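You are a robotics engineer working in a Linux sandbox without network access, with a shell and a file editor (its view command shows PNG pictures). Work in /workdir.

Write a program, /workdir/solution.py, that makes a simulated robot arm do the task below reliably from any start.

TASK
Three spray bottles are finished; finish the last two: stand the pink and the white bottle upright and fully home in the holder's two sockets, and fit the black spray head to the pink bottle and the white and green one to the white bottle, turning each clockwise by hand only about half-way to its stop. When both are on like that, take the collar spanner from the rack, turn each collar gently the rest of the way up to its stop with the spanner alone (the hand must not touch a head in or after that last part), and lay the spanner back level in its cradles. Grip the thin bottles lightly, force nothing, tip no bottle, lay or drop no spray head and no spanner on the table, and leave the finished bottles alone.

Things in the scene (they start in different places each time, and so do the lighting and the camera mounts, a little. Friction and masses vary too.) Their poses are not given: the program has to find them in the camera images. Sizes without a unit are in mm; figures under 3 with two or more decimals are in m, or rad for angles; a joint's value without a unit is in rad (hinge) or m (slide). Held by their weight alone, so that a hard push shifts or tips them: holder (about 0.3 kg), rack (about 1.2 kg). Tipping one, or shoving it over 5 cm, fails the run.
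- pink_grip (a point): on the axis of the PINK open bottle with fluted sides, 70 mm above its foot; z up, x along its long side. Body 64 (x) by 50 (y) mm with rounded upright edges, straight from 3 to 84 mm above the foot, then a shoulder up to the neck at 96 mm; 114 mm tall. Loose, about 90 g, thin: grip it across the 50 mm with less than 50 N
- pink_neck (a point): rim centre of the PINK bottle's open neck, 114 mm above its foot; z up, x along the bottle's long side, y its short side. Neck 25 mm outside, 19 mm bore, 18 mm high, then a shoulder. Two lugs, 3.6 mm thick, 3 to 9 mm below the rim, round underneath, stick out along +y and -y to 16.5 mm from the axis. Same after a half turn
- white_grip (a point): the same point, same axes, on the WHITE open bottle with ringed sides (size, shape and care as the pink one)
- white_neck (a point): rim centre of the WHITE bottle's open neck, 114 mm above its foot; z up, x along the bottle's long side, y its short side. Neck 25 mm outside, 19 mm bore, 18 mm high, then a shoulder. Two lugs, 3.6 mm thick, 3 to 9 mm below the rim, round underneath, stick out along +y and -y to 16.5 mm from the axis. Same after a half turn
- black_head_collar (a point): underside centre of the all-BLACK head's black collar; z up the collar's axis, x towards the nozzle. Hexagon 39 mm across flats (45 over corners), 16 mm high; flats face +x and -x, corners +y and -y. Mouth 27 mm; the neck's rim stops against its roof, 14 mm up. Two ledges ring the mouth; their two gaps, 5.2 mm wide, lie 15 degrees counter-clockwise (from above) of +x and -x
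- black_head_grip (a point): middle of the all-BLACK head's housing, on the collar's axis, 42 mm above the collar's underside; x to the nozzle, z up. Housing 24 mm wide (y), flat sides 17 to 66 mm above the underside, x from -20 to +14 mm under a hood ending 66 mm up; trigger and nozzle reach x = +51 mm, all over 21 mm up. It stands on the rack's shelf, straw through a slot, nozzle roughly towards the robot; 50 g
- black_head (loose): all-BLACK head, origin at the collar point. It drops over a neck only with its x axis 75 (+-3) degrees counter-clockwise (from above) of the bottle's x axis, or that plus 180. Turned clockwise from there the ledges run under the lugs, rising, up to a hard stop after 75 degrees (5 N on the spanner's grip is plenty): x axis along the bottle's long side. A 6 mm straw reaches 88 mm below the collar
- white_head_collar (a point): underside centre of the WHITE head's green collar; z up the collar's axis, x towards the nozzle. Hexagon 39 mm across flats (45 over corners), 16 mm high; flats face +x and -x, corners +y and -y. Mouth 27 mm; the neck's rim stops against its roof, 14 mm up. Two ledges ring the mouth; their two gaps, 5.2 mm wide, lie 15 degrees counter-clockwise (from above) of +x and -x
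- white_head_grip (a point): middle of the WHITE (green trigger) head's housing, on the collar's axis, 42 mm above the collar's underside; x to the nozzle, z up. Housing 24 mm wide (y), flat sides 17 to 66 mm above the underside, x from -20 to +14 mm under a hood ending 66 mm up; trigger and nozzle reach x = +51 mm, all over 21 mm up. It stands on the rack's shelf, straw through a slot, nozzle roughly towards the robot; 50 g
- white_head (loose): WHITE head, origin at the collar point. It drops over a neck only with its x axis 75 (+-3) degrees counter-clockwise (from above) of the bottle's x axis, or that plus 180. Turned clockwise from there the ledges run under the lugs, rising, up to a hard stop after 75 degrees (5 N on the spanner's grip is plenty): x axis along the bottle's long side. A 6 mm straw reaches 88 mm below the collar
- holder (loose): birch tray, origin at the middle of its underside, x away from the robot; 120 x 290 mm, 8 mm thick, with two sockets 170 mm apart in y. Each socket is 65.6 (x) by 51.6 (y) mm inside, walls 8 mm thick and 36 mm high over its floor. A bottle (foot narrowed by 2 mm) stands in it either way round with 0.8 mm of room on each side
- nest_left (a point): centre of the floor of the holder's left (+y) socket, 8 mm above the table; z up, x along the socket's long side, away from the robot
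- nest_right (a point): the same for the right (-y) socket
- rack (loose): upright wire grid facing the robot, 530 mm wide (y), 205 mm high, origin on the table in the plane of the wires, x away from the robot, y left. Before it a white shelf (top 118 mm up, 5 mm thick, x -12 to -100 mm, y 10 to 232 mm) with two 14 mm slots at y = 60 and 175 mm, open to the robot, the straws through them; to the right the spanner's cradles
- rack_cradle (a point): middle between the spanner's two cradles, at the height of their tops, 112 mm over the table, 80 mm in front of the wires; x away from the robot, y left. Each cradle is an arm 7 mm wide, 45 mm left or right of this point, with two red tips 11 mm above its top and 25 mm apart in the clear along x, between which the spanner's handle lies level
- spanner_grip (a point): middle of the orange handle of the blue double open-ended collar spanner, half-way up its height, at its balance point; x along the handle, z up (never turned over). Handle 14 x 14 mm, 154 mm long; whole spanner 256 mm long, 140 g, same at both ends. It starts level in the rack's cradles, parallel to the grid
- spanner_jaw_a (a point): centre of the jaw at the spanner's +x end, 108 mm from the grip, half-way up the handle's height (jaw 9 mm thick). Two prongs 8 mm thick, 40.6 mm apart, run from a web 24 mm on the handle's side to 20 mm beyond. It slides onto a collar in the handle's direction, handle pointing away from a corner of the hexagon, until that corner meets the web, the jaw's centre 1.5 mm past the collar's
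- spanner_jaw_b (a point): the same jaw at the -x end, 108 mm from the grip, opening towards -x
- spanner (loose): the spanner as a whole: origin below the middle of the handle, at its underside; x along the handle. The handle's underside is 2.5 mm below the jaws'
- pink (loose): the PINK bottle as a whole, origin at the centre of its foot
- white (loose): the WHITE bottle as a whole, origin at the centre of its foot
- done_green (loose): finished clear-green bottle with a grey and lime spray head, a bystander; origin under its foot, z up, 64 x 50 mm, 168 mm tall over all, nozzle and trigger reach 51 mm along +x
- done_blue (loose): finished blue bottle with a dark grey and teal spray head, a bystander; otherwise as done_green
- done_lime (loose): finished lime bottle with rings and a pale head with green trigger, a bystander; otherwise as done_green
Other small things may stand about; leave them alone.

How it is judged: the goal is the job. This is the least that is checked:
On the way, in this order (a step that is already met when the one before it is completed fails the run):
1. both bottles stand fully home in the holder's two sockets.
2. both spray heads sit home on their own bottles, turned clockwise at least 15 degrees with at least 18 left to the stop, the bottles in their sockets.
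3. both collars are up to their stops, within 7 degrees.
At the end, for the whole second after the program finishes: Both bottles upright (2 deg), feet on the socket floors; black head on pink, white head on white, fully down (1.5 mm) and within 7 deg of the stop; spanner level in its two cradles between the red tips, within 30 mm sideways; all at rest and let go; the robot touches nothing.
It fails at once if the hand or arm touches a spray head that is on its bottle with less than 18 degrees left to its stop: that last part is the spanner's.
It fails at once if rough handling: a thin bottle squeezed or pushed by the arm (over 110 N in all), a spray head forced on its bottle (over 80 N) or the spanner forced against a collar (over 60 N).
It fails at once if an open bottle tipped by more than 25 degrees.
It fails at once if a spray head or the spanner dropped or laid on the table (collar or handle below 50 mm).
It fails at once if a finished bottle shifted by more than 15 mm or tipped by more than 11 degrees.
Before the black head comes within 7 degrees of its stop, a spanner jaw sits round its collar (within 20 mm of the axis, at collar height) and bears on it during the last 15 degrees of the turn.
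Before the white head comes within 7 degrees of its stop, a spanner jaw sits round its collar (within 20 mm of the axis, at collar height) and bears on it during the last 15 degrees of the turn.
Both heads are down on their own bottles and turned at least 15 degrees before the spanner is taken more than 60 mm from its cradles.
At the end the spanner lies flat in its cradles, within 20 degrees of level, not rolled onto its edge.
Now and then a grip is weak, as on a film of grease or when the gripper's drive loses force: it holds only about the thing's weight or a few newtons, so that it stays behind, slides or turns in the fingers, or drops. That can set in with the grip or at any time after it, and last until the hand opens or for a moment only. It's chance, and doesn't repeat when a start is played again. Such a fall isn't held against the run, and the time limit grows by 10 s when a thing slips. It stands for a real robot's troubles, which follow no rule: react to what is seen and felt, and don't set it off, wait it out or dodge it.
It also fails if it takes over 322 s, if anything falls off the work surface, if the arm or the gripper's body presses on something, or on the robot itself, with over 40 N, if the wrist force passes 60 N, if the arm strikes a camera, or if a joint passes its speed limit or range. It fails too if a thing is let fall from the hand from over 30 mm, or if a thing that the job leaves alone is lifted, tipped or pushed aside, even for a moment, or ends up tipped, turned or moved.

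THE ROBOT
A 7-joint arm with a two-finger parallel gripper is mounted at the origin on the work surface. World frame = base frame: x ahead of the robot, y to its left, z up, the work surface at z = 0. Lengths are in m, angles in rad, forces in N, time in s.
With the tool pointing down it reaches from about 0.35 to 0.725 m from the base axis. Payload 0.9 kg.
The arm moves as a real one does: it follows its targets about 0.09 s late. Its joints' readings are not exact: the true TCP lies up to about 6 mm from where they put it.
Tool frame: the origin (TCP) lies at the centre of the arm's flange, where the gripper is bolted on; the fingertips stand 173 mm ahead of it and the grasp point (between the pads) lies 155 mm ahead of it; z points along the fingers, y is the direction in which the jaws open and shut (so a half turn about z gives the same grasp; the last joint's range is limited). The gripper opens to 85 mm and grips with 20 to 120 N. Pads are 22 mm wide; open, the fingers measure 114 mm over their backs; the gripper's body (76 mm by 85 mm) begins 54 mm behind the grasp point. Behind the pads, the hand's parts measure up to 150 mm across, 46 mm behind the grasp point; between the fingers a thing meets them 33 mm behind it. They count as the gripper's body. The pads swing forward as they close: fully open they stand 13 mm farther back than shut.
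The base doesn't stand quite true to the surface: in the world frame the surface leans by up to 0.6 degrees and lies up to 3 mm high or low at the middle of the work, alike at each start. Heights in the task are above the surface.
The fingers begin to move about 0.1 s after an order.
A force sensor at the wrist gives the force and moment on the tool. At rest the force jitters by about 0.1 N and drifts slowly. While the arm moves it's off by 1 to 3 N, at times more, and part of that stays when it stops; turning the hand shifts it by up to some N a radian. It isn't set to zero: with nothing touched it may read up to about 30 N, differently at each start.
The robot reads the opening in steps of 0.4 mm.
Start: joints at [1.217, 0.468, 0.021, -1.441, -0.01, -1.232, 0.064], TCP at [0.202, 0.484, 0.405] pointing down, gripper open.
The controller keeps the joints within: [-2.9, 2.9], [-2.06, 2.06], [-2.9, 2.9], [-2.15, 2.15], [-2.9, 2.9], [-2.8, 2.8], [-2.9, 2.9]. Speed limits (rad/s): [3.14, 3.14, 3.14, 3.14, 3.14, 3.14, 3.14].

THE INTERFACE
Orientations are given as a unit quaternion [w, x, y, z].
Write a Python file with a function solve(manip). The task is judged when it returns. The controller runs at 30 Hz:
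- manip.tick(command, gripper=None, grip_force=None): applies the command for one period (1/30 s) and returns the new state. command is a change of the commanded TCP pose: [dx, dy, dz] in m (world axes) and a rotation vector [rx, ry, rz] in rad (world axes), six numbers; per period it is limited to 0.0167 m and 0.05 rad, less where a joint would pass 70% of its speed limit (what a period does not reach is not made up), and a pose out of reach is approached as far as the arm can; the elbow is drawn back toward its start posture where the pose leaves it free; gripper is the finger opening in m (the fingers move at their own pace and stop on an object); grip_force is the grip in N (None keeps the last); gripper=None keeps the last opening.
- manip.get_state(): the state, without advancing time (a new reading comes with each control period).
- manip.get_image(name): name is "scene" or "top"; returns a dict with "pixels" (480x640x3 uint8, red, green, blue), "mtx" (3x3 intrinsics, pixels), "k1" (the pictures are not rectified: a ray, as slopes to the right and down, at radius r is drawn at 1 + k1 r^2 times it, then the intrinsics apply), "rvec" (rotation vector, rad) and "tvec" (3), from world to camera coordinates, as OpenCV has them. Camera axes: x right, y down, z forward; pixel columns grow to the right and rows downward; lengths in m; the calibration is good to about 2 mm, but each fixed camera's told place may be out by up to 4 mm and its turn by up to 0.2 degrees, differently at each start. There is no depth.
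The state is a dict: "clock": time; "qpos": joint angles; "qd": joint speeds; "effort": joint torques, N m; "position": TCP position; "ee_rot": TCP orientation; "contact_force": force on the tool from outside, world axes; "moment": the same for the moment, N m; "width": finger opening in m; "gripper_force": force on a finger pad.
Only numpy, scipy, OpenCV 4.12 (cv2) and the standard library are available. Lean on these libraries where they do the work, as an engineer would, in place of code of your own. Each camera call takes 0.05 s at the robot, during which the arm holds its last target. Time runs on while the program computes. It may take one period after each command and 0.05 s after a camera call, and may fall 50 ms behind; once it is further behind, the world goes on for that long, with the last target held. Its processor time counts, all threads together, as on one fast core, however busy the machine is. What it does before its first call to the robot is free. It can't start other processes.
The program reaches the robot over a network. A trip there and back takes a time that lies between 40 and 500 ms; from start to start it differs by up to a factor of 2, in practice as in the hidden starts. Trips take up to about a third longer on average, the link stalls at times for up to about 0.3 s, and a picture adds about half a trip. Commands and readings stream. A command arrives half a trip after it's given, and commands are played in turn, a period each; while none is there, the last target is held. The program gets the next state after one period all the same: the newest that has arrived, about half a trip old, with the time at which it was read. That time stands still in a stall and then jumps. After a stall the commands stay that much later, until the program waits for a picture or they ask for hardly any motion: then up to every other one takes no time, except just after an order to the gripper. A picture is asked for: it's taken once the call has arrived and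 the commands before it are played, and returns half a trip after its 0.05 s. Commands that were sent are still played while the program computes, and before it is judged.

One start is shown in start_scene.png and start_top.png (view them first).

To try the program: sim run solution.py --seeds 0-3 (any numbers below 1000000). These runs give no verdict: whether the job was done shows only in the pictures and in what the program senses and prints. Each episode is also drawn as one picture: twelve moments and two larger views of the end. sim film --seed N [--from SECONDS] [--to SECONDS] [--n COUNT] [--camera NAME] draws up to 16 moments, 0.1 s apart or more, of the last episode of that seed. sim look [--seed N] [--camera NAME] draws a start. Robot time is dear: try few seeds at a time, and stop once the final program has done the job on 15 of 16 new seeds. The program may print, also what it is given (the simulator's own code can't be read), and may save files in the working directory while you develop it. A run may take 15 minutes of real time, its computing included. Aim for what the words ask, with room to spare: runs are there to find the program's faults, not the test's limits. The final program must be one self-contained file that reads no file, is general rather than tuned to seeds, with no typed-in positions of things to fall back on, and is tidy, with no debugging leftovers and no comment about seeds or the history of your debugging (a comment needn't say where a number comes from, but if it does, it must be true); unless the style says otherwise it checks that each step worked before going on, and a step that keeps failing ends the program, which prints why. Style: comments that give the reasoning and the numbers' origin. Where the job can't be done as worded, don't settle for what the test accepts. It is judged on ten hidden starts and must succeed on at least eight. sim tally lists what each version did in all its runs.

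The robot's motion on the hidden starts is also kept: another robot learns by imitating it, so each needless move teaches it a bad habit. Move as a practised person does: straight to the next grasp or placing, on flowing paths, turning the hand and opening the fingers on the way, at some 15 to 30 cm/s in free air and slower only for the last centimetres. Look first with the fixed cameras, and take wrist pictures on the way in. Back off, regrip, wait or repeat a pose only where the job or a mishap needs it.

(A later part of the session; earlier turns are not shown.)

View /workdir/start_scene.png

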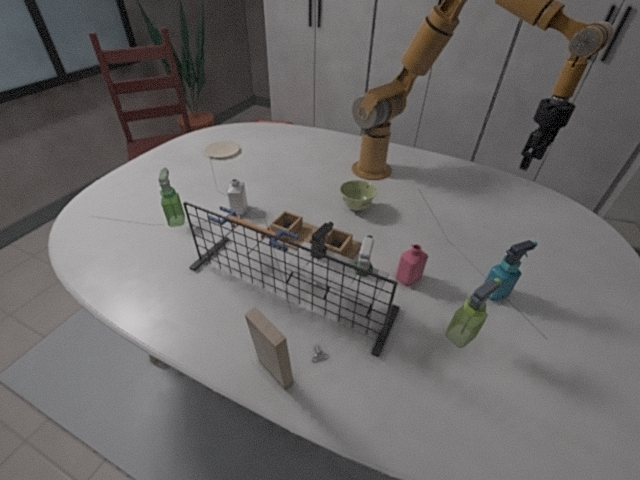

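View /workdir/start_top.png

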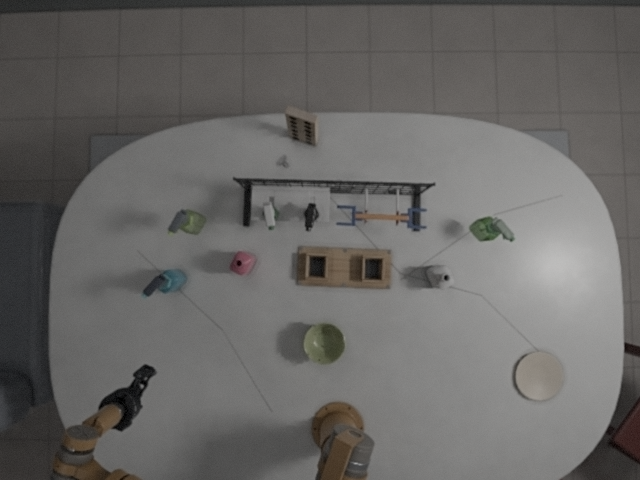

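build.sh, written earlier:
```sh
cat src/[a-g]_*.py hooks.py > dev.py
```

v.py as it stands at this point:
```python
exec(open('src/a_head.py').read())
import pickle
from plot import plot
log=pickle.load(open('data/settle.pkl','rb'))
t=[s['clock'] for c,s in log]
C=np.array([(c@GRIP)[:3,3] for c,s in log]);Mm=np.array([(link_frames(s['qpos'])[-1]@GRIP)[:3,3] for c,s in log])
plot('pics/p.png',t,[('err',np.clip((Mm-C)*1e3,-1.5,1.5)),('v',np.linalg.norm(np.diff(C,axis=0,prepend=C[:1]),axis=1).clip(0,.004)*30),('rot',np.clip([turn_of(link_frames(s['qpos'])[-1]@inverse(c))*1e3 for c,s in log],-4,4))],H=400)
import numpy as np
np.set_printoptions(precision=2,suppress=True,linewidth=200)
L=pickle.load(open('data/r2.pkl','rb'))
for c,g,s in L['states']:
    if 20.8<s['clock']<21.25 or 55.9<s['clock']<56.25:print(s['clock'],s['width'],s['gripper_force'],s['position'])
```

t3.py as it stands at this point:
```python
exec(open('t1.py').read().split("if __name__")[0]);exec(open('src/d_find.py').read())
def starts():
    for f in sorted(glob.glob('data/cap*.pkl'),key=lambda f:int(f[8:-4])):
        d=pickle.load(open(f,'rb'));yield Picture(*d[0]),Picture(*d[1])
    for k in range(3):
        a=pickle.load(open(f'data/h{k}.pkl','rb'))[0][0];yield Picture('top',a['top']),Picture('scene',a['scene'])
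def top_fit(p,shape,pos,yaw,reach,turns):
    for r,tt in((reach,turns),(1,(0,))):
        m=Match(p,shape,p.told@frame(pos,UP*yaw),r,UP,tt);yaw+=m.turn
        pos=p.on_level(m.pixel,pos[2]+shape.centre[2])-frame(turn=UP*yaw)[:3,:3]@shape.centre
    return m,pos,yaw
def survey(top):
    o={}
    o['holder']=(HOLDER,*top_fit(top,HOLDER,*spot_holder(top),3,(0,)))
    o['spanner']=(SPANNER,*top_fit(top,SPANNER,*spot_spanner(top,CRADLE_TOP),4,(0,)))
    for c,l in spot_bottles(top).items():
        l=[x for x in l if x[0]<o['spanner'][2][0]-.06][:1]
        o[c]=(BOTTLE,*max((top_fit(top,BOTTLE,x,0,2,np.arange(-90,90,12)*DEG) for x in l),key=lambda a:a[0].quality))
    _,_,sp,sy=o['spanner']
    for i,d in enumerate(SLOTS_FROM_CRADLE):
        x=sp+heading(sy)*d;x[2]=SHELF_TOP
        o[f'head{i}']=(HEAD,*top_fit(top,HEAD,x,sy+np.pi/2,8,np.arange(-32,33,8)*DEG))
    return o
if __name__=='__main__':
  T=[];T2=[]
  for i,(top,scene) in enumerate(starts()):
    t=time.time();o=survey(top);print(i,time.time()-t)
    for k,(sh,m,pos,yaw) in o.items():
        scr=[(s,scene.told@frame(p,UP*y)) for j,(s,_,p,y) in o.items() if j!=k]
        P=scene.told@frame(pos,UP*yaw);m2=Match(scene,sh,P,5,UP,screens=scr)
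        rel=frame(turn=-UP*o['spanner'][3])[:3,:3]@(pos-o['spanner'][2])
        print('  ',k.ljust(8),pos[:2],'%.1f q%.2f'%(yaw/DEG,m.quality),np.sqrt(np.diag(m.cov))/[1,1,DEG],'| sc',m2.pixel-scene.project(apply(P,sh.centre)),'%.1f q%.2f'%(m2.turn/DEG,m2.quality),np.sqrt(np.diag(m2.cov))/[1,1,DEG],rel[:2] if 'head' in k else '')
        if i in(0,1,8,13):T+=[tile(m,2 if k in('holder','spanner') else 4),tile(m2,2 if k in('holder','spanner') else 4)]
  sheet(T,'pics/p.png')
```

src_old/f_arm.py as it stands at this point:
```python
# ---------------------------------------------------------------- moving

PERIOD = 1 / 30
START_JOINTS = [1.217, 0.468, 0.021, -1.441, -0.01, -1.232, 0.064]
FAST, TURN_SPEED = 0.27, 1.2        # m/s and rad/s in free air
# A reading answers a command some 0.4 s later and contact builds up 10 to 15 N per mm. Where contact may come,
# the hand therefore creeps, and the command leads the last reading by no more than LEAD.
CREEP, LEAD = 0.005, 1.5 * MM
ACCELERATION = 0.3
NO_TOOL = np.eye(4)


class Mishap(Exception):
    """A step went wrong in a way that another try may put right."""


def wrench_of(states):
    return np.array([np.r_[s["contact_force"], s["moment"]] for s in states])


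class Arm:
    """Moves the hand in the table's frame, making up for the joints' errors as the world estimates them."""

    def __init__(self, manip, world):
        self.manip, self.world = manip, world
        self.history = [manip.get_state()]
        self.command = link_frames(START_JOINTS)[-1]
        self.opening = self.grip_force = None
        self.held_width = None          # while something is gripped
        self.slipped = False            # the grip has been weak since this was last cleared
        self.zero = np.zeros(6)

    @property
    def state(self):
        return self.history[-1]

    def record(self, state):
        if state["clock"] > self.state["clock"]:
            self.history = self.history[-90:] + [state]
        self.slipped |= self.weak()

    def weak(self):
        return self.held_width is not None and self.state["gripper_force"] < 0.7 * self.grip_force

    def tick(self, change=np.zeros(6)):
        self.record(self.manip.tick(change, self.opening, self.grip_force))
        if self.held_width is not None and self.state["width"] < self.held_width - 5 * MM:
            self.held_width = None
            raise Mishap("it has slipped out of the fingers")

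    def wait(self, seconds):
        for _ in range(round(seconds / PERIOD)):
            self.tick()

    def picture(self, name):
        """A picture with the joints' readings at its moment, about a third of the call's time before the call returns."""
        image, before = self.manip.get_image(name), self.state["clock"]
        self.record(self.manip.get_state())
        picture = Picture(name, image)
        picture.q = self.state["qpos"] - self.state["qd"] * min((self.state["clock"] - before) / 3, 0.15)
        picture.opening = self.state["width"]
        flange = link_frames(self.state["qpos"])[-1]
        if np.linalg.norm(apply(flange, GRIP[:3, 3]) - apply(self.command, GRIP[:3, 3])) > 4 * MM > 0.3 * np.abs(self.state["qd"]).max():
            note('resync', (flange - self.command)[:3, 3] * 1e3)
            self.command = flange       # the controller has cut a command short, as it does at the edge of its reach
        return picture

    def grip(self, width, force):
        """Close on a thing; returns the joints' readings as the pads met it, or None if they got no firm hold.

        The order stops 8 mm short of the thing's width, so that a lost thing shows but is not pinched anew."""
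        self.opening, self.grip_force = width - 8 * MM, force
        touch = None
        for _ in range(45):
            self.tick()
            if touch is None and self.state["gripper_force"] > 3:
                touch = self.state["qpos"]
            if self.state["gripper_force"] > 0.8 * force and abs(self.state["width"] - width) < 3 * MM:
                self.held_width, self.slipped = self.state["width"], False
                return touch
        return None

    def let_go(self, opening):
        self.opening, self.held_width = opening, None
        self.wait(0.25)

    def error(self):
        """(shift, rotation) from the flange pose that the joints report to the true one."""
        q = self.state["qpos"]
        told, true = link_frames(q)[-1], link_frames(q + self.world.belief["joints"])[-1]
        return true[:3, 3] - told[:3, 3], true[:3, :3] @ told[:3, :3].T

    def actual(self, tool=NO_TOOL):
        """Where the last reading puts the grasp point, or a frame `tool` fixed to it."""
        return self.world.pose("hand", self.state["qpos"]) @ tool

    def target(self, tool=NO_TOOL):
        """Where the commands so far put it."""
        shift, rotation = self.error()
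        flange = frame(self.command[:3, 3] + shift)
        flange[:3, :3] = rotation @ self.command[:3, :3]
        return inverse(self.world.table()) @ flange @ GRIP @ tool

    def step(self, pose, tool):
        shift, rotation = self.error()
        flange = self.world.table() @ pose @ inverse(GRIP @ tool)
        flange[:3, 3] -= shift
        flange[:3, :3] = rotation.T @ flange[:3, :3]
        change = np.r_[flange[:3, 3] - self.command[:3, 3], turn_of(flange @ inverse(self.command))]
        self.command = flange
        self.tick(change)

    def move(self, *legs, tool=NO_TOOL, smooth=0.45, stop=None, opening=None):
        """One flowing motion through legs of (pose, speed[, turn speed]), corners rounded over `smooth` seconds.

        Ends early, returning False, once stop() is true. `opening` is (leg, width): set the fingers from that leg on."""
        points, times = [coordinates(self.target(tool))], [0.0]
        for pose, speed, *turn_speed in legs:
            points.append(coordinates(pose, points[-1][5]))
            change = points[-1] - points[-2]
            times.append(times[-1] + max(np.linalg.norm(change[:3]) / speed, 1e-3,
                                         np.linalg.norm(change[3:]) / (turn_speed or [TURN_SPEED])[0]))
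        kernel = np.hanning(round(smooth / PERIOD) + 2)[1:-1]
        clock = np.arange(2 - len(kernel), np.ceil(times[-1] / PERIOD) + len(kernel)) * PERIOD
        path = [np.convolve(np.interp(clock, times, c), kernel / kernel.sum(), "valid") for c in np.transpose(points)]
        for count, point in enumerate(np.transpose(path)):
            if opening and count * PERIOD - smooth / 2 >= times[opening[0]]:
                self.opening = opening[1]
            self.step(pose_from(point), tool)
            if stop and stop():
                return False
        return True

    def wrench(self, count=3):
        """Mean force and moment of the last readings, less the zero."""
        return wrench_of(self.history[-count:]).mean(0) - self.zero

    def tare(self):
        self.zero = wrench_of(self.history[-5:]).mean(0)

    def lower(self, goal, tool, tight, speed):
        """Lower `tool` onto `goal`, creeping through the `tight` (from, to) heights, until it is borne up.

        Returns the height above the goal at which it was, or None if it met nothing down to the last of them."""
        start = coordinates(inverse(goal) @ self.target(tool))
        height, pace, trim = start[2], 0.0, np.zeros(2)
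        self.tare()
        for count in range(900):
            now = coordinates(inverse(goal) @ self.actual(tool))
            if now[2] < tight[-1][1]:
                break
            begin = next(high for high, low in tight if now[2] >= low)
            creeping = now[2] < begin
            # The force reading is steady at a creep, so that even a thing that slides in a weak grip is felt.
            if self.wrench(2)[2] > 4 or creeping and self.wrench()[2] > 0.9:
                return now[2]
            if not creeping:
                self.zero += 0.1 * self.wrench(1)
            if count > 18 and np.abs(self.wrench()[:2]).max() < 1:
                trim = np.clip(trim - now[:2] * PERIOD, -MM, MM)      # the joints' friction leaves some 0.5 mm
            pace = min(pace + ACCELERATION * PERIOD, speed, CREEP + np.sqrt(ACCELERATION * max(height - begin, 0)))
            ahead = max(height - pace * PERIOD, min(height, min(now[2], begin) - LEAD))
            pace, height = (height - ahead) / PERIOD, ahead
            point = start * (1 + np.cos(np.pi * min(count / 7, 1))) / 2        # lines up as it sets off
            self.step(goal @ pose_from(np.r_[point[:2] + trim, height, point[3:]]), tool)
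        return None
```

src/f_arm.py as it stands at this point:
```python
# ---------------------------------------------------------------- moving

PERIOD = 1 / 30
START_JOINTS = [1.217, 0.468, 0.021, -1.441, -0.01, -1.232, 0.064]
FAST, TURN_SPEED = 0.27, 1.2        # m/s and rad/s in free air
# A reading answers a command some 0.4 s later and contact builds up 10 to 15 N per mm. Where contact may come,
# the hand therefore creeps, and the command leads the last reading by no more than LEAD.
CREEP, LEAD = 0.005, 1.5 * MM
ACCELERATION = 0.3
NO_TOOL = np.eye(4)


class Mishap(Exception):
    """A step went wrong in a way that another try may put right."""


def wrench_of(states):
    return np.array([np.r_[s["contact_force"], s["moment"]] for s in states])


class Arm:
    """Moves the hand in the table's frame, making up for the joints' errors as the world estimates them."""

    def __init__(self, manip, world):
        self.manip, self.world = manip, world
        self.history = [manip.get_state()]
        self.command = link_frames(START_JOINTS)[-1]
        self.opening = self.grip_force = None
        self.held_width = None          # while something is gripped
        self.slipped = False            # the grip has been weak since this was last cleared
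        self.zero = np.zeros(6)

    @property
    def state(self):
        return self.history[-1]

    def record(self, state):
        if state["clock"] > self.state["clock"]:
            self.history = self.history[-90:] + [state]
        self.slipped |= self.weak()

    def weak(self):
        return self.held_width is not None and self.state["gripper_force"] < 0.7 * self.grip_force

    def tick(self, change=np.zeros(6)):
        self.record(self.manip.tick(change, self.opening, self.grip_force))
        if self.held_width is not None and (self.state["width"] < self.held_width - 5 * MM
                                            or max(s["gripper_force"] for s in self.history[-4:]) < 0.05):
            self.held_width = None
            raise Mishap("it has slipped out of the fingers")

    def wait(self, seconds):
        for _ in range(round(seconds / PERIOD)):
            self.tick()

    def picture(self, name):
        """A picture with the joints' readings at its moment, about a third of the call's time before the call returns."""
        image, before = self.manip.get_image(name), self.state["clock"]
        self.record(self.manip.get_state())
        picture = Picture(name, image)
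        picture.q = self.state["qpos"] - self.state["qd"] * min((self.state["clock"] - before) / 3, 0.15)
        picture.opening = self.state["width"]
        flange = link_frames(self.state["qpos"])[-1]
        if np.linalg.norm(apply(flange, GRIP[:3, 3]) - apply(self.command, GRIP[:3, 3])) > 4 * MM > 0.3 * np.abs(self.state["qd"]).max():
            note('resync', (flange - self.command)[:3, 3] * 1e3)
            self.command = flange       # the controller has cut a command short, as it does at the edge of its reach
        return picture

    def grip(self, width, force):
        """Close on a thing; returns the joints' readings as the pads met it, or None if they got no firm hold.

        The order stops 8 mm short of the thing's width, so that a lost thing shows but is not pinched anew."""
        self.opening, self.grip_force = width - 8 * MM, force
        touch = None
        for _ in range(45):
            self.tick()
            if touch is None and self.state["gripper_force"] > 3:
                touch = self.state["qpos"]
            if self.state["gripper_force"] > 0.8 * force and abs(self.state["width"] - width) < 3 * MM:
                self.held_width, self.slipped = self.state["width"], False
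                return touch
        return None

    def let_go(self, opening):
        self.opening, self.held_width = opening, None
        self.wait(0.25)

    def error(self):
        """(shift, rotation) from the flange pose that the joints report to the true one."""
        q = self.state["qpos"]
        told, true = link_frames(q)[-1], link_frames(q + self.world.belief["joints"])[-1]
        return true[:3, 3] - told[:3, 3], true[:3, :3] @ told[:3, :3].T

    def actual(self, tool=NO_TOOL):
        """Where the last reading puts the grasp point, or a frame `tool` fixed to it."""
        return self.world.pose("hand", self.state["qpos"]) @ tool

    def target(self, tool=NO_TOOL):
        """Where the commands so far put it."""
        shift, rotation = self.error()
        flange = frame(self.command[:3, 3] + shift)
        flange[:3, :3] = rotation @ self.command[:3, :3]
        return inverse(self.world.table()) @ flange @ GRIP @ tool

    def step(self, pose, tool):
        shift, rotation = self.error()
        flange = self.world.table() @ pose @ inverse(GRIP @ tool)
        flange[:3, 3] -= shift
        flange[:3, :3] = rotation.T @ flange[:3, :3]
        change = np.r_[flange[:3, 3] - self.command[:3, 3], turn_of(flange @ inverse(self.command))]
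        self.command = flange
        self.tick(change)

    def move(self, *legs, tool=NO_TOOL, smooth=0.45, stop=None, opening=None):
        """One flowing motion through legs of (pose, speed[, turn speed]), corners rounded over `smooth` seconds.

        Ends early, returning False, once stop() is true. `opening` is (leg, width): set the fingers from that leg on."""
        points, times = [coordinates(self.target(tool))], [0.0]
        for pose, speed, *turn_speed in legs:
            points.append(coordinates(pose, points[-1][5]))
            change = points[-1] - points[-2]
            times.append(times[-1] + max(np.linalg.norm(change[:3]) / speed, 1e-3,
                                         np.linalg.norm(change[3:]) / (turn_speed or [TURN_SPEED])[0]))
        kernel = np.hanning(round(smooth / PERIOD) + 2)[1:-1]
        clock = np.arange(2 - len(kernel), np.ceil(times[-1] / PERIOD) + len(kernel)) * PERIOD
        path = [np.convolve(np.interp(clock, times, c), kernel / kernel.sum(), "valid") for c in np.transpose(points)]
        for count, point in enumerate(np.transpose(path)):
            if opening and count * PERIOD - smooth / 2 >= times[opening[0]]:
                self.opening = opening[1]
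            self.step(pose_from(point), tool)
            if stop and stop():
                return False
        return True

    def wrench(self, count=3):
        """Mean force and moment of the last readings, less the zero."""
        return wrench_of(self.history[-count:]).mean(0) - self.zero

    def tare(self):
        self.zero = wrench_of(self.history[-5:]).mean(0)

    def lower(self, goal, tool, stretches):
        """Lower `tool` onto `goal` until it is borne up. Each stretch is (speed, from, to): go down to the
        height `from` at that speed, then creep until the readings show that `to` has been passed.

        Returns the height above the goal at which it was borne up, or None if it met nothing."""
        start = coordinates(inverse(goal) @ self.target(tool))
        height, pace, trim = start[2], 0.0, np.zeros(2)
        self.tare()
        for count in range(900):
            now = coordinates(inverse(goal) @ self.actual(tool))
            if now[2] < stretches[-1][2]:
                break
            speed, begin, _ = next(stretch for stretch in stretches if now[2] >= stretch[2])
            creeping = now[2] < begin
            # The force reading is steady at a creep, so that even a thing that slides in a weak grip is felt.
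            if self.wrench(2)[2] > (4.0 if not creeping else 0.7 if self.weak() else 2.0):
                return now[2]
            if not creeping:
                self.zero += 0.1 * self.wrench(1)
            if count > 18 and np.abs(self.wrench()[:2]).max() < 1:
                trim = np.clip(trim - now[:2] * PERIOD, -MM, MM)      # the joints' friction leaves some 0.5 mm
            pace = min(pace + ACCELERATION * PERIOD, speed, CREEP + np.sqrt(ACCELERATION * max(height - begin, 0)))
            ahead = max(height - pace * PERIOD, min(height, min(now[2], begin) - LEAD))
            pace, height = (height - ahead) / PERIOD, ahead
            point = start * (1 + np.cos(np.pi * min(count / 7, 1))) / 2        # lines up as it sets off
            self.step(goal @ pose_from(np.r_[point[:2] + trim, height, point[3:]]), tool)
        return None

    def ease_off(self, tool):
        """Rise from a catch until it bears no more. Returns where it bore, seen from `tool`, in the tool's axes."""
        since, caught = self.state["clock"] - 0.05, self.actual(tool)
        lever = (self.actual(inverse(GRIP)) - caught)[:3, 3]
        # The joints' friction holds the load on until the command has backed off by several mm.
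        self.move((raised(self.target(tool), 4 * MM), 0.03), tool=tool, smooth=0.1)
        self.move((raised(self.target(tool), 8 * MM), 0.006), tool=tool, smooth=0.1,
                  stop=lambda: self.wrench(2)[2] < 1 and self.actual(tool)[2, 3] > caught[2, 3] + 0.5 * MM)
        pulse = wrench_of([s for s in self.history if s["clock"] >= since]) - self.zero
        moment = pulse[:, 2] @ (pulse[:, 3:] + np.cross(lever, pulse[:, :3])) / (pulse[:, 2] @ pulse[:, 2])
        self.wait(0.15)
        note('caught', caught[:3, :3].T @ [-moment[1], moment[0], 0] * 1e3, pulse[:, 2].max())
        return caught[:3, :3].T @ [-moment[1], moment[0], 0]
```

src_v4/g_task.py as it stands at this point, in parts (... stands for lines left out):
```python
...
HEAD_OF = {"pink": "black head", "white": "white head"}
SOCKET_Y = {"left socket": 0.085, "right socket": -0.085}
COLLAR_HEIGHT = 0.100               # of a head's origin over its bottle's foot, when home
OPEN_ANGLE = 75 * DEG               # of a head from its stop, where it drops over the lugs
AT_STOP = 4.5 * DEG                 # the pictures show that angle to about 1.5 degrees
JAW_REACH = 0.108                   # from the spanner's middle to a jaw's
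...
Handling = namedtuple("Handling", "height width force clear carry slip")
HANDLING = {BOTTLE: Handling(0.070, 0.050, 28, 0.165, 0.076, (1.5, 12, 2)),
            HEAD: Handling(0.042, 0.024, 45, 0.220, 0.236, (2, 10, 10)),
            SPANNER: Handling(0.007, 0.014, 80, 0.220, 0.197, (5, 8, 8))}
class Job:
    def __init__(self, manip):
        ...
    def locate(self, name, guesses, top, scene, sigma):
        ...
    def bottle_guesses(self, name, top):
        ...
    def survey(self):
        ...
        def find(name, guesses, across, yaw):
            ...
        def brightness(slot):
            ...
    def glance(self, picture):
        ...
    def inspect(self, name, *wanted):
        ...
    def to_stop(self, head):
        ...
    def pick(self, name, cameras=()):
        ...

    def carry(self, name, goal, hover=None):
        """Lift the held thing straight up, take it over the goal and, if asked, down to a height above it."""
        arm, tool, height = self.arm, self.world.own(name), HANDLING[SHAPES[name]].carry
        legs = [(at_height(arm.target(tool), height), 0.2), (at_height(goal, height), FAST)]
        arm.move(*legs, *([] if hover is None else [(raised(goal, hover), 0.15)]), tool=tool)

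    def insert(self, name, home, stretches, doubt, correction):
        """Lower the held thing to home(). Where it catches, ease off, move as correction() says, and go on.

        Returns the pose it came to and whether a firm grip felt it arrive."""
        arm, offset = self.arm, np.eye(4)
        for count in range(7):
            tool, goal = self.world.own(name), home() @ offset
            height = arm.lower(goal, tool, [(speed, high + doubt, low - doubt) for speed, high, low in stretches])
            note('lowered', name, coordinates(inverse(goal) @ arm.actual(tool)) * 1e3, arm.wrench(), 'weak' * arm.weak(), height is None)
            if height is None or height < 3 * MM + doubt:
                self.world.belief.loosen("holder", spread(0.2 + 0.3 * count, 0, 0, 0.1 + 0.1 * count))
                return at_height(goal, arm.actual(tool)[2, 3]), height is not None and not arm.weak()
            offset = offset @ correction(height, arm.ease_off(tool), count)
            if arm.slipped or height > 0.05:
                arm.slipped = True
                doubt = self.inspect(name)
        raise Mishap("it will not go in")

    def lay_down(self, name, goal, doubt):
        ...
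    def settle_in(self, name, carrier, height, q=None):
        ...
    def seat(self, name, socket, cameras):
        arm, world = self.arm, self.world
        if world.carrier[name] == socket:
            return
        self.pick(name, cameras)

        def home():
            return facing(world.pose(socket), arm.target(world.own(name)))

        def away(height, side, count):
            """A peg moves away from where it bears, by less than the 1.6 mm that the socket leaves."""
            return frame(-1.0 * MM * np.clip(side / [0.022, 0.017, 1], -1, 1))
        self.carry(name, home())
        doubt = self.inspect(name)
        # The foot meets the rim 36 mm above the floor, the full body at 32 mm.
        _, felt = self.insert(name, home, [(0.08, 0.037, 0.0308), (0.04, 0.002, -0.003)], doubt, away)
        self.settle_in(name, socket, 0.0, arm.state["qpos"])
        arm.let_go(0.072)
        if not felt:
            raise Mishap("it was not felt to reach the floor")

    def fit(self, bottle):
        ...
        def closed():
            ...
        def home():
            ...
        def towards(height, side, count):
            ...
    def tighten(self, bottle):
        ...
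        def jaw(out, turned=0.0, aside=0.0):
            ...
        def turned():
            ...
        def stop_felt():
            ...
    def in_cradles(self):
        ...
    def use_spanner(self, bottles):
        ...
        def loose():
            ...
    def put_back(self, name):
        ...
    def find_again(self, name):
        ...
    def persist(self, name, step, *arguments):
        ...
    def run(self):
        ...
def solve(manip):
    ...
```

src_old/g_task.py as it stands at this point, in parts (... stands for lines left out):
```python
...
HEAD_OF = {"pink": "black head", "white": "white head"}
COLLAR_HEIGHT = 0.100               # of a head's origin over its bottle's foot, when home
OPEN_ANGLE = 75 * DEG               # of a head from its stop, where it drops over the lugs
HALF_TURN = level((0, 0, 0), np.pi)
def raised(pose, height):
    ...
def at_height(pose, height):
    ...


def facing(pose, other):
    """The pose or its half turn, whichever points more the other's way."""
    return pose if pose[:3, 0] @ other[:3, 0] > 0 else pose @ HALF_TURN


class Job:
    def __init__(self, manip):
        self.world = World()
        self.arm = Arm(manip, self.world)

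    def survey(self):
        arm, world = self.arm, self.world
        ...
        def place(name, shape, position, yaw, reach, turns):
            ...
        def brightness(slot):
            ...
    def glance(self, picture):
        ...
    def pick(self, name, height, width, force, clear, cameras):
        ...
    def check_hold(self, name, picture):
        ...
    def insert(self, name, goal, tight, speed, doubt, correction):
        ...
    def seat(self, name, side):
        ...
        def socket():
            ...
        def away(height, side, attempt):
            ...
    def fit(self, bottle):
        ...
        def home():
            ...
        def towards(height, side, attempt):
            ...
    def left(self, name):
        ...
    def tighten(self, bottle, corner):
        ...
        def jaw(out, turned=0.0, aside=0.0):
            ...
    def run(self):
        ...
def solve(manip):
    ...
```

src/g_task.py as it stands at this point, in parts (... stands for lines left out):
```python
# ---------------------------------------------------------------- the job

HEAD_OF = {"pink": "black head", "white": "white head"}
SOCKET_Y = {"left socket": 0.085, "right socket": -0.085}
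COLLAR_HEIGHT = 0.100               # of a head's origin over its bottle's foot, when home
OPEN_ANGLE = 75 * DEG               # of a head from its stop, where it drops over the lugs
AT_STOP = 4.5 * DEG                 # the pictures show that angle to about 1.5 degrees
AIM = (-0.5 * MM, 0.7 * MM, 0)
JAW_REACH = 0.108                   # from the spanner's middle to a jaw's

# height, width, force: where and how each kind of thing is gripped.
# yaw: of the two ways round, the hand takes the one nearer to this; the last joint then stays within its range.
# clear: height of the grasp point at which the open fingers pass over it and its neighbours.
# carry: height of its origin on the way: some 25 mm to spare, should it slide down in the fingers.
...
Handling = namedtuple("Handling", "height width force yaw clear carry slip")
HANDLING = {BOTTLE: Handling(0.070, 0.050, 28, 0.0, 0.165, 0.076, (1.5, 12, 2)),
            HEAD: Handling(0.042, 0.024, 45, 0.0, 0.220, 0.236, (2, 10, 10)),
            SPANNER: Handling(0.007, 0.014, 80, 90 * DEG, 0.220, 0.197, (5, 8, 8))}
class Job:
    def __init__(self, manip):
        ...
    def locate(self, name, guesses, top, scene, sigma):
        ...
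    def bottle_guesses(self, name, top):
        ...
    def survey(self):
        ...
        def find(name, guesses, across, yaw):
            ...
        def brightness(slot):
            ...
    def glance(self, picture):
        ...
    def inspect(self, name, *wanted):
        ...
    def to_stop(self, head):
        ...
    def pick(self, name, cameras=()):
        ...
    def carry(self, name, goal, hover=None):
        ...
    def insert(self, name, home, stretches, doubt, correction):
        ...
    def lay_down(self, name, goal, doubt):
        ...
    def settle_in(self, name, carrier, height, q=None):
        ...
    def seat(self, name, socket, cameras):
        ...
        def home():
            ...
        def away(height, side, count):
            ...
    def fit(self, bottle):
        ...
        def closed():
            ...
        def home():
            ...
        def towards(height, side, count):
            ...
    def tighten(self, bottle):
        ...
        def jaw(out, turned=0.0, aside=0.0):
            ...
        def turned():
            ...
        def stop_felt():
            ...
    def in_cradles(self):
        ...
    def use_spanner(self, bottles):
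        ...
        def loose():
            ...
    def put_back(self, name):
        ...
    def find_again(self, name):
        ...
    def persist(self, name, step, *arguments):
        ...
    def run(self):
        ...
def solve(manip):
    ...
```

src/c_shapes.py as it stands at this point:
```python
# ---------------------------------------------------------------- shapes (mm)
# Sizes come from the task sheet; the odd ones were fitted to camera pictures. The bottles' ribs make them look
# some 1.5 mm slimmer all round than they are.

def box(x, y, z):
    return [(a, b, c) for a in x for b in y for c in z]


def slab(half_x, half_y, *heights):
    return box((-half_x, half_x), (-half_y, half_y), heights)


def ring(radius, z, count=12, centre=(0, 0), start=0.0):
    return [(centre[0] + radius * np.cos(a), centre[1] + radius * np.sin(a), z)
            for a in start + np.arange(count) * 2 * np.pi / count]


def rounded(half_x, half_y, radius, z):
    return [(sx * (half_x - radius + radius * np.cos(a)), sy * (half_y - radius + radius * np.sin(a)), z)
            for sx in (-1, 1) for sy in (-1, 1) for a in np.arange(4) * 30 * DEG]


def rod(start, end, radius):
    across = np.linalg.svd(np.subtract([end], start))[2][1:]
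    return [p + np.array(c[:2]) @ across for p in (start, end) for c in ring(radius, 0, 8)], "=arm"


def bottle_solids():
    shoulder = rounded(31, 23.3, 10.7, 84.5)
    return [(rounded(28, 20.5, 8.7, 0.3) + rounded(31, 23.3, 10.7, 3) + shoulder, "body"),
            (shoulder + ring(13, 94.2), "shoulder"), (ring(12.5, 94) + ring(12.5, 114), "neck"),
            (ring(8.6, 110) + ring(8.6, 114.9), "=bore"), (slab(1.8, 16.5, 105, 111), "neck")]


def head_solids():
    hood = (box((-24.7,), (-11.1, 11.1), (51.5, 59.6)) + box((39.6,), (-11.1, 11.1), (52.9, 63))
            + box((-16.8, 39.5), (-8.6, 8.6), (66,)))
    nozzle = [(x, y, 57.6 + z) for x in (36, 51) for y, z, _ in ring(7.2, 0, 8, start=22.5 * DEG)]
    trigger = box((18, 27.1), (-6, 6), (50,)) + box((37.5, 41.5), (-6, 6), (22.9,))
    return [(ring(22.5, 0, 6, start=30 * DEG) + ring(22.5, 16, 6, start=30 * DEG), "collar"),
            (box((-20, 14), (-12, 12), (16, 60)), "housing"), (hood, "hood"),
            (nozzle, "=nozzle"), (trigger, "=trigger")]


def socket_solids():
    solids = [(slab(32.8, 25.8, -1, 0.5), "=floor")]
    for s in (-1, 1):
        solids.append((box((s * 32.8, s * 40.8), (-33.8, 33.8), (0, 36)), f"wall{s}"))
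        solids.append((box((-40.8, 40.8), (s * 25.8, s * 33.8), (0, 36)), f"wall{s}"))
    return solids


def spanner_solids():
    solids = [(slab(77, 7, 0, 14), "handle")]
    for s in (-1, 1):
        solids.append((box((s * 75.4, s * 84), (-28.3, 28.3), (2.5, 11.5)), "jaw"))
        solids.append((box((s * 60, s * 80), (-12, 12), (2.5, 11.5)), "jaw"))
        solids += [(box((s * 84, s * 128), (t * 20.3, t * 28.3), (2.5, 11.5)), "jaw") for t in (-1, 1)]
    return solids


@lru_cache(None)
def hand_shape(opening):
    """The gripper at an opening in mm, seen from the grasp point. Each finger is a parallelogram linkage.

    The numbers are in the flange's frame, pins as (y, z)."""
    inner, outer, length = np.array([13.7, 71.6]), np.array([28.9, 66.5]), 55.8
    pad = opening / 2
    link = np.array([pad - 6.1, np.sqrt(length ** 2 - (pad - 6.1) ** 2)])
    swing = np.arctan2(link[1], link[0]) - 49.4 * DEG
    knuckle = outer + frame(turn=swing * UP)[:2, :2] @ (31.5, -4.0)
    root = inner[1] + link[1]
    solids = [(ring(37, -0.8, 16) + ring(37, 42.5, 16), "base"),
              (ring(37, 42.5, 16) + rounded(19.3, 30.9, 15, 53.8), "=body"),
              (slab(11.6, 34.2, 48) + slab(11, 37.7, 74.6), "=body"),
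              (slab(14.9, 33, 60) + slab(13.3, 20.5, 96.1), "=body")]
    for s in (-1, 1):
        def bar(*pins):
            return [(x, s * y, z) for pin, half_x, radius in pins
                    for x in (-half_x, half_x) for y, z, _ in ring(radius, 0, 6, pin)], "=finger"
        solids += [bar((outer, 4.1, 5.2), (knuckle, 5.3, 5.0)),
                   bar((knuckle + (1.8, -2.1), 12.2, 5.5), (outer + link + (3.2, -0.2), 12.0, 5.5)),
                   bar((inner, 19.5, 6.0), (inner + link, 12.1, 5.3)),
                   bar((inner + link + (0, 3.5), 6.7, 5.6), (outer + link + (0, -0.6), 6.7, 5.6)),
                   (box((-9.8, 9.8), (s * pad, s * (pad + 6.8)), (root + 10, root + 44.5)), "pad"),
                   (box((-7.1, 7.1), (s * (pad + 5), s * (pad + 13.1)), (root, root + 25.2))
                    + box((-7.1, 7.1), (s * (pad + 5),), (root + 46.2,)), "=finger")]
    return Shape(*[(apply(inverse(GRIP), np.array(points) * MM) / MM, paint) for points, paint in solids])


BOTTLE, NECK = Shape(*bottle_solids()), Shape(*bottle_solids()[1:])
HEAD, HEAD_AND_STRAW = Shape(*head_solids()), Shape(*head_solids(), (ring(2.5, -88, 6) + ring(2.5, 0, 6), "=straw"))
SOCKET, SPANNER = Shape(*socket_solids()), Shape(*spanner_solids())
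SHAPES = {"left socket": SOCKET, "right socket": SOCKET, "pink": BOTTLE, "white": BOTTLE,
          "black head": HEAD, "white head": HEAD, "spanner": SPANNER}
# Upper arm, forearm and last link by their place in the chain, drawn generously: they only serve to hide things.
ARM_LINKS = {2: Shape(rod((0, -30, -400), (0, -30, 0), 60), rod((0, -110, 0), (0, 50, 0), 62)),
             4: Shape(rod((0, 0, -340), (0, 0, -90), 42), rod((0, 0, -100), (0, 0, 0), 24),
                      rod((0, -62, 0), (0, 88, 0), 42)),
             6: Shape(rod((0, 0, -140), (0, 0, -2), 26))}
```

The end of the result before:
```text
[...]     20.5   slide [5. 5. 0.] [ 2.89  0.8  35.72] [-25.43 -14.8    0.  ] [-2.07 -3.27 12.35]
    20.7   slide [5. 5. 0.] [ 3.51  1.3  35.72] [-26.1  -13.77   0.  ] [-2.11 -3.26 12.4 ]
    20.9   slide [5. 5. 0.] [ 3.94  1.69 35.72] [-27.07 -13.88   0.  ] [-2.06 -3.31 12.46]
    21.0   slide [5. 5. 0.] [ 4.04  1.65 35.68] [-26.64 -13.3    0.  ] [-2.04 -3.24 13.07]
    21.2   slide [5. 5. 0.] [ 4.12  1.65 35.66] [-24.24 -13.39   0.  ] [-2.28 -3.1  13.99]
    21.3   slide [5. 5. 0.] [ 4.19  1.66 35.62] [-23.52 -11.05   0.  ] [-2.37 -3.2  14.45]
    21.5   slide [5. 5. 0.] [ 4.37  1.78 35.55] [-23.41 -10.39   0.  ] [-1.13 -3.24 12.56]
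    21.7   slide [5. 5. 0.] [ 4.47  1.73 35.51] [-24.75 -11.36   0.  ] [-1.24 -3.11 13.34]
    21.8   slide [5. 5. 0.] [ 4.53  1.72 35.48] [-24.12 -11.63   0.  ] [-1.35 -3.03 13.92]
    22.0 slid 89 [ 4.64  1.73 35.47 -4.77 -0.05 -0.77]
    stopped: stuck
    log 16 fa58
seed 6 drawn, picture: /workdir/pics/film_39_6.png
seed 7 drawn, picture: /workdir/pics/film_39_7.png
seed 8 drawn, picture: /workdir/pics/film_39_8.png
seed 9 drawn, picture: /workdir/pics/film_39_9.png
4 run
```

```bash
cd /workdir && cat > ed.py <<'E'
def sub(f,a,b,n=1):
    s=open(f).read();assert s.count(a)>=1,(f,a);open(f,'w').write(s.replace(a,b) if n==0 else s.replace(a,b,n))
A,B,C,D,E_,F,G='src/a_head.py','src/b_fit.py','src/c_shapes.py','src/d_find.py','src/e_world.py','src/f_arm.py','src/g_task.py'
E
python3 - <<'E'
from ed import *
sub(F,'''class Mishap(''','''def straight(height):
    return np.zeros(6)


class Mishap(''')
sub(F,'def lower(self, goal, tool, stretches):','def lower(self, goal, tool, stretches, way=straight):')
sub(F,'''that `to` has been passed.
''','''that `to` has been passed. way(height) gives
        the pose coordinates by which it keeps off the straight line down.
''')
sub(F,'''        height, pace, trim = start[2], 0.0, np.zeros(2)
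''','''        height, pace, trim = start[2], 0.0, np.zeros(2)
        start -= way(height)
''')
sub(F,'trim - now[:2] * PERIOD, -MM, MM) ','trim - (now - way(now[2]))[:2] * PERIOD, -MM, MM) ')
sub(F,'point = start * (1 + np.cos(np.pi * min(count / 7, 1))) / 2 ','point = way(height) + start * (1 + np.cos(np.pi * min(count / 7, 1))) / 2 ')
sub(G,'def insert(self, name, home, stretches, doubt, correction):','def insert(self, name, home, stretches, doubt, correction, way=straight):')
sub(G,'for speed, high, low in stretches])','for speed, high, low in stretches], way)')
sub(G,'''            """A peg moves away from where it bears, by less than the 1.6 mm that the socket leaves."""
            return frame(-1.0 * MM * np.clip(side / [0.022, 0.017, 1], -1, 1))
        self.carry(name, home())
''','''            """A peg moves away from where it bears; across, by less than the 1.6 mm that the socket leaves."""
            return frame((np.interp(side[0], [-0.03, 0.03], [1.5, -1.5]) * MM,
                          np.interp(side[1], [-0.02, -0.008, 0.008, 0.02], [1, 0, 0, -1]) * MM, 0))
        self.carry(name, home() @ pose_from(hooked(HANDLING[BOTTLE].carry)))
''')
sub(G,'''        # The foot meets the rim 36 mm above the floor, the full body at 32 mm.
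        _, felt = self.insert(name, home, [(0.08, 0.037, 0.0308), (0.04, 0.002, -0.003)], doubt, away)
''','''        # Leaning, the foot meets the rim 38.5 mm above the floor and the last of the body at 29 mm.
        _, felt = self.insert(name, home, [(0.08, 0.038, 0.0288), (0.04, 0.002, -0.003)], doubt, away, hooked)
''')
sub(G,'''class Job:''','''def hooked(height):
    """A bottle's way into its socket. The body begins with a flat step 4 mm above the foot, which catches on the
    rim unless it is within 0.8 mm, and along x the pictures are not that good. So it leans 5 degrees: the near
    edge goes in 5.6 mm before the far one, and in between it is drawn against the near wall (the holder yields
    to less than 1 N). Then it is stood upright. That leaves about 2 mm of room either way."""
    return np.array([np.interp(height / MM, [10, 31, 34.6], [-0.6, -1.0, 1.6]) * MM, 0, 0,
                     0, np.interp(height / MM, [9, 27], [0, -5]) * DEG, 0])


class Job:''')
sub(G,'AIM = (-0.5 * MM, 0.7 * MM, 0)','AIM = (-0.5 * MM, 0.6 * MM, 0)')
sub(G,'''spread(0.2 + 0.3 * count, 0, 0, 0.1 + 0.1 * count))''','''spread(0.5 + 0.3 * count, 0, 0, 0.3 + 0.1 * count))''')
E
sh build.sh && cp dev.py exp.py && cat >> exp.py <<'E'

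def _run(self):
    self.survey()
    left, right = sorted(HEAD_OF, key=lambda name: -self.origin[name][1, 3])
    self.persist(left, self.seat, left, "left socket", ("top", "scene"))
    self.persist(right, self.seat, right, "right socket", ("top",))
Job.run=_run
E
sim run exp.py --seeds 4,5,8,9
```

```text
seed 4: ran (28.45 s, 1.25 s of it while the program computed)
  peaks (forces smoothed over 0.04 s; joint_speed as a share of its limit): {'wrist_N': 20.98, 'joint_speed': 0.18}
  printed:
    6.5 gripped white 0.04961 30.05 [  0.59   0.   -68.48   0.    -2.05   0.  ]
    14.2 lowered white [-0.23  0.83  0.24  0.82  0.53 -0.63] [ 0.33  0.21  1.97  0.04 -0.04 -0.  ]  False
    14.2 in left socket [-0.77  1.39  0.    0.    0.   -0.63]
    18.7 gripped pink 0.04998 30.69 [  0.05   0.   -69.44   0.    -0.99   0.  ]
    26.5 lowered pink [ 0.46 -0.02 -0.06 -0.07 -0.51  0.27] [ 0.73  0.12  2.   -0.01 -0.17 -0.03]  False
    26.5 in right socket [-0.09  0.55  0.    0.    0.    0.27]
    done
    log 20 6234
seed 5: ran (27.62 s, 1.27 s of it while the program computed)
  peaks (forces smoothed over 0.04 s; joint_speed as a share of its limit): {'wrist_N': 15.12, 'joint_speed': 0.19}
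  printed:
    5.5 gripped white 0.04961 30.97 [  0.29   0.   -69.04   0.    -1.85   0.  ]
    9.4 lowered white [  1.51  -0.13  34.49  -0.55 -85.84  -0.42] [-0.31 -0.11  1.47  0.01  0.04  0.  ]  False
    10.1 caught [-12.75   5.29   1.1 ] 4.571
    14.9 lowered white [-0.31  0.79  0.13  1.36  0.47 -1.24] [-0.08 -0.4   1.45 -0.11 -0.02  0.01]  False
    14.9 in left socket [-0.19  1.37  0.    0.    0.   -1.24]
    19.1 gripped pink 0.04961 31.71 [ -0.13   0.   -69.2    0.    -1.08   0.  ]
    25.8 lowered pink [ 1.05  0.09  0.29 -0.15 -1.1   1.37] [ 0.06  0.25  2.11  0.06 -0.02  0.01]  False
    25.8 in right socket [0.52 0.67 0.   0.   0.   1.37]
    done
    log 19 e379
seed 8: ran (28.0 s, 1.43 s of it while the program computed)
  peaks (forces smoothed over 0.04 s; joint_speed as a share of its limit): {'wrist_N': 19.76, 'joint_speed': 0.26}
  printed:
    6.4 gripped pink 0.04961 29.2 [  0.02   0.   -68.13   0.    -2.01   0.  ]
    13.7 lowered pink [ 0.11  0.37  0.14  0.3  -0.48 -0.12] [ 0.21 -0.25  2.34 -0.09 -0.04 -0.01]  False
    13.7 in left socket [-0.36  1.    0.    0.    0.   -0.12]
    18.4 gripped white 0.04961 31.27 [ -0.04   0.   -69.72   0.    -0.28   0.  ]
    26.1 lowered white [ 0.57  0.1   0.08 -0.31 -0.81 -0.11] [ 0.56  1.19  2.17  0.31 -0.14  0.  ]  False
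    26.1 in right socket [ 0.1   0.73  0.    0.    0.   -0.11]
    done
    log 18 aede
seed 9: ran (61.65 s, 1.93 s of it while the program computed)
  peaks (forces smoothed over 0.04 s; joint_speed as a share of its limit): {'wrist_N': 23.37, 'joint_speed': 0.33}
  printed:
    5.4 gripped white 0.04998 29.52 [  0.3    0.   -68.27   0.    -2.15   0.  ]
    12.6 lowered white [-0.05  0.14  0.13 -0.05  0.01  0.23] [ 1.02  0.21  1.66  0.06 -0.19  0.01]  False
    12.6 in left socket [-0.52  0.76  0.    0.    0.    0.23]
    16.8 gripped pink 0.05036 28.66 [ -0.86   0.   -70.28   0.    -0.62   0.  ]
    20.9 lowered pink [  1.87  -0.07  34.75  -0.2  -87.27  -0.38] [ 0.09  0.11  2.    0.06  0.02 -0.  ]  False
    21.7 caught [-26.22   2.06   2.29] 10.87
    23.4 lowered pink [  2.39  -0.22  34.64  -0.58 -88.74  -0.22] [ 0.29  0.17  1.78 -0.   -0.06  0.01]  False
    24.2 caught [-24.35 -25.62   2.13] 11.03
    26.0 lowered pink [  1.39   0.17  33.35  -0.19 -88.08  -0.79] [ 0.09  0.79  1.66  0.16 -0.1  -0.01]  False
    26.9 caught [16.75 -0.69 -1.47] 3.276
    28.5 lowered pink [  2.46  -0.68  34.56  -0.78 -89.27  -0.84] [ 0.33  0.33  2.17  0.   -0.07  0.01]  False
    29.3 caught [-24.34 -27.37   2.14] 10.35
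    31.1 lowered pink [  1.61   0.28  33.69  -0.62 -87.89  -0.38] [-0.21  0.34  2.13  0.05 -0.03  0.01]  False
    31.9 caught [28.03 -0.7  -2.46] 17.31
    33.6 lowered pink [  1.27  -0.29  33.55  -0.34 -88.02   0.26] [-0.19  0.47  1.76  0.11 -0.03  0.01]  False
    34.4 caught [25.84 -5.49 -2.27] 12.98
    36.8 lowered pink [ -0.5    0.39  31.51  -0.92 -87.74   0.89] [ 0.55 -1.1   1.89 -0.25 -0.19 -0.06]  False
    37.7 caught [ 7.39  8.66 -0.64] 6.793
    37.7 MISHAP pink: it will not go in
    42.3 laid [-0.08 -0.06  0.19 -0.33  0.72 -0.47] [-0.49  0.18  1.72  0.05  0.04 -0.  ]
    48.0 FOUND pink [ 529.07 -276.01   -0.24   -0.     -0.02  581.94]
    52.2 gripped pink 0.04961 32.29 [ -0.68   0.   -70.27   0.    -0.1    0.  ]
    59.7 lowered pink [ 0.88  1.16  0.36 -0.69 -0.31  1.5 ] [ 0.53 -1.2   2.18 -0.35 -0.1  -0.02]  False
    59.7 in right socket [0.41 1.79 0.   0.   0.   1.5 ]
    done
    log 21 fa58
seed 4 drawn, picture: /workdir/pics/film_43_4.png
seed 5 drawn, picture: /workdir/pics/film_43_5.png
seed 8 drawn, picture: /workdir/pics/film_43_8.png
seed 9 drawn, picture: /workdir/pics/film_43_9.png
4 run
```

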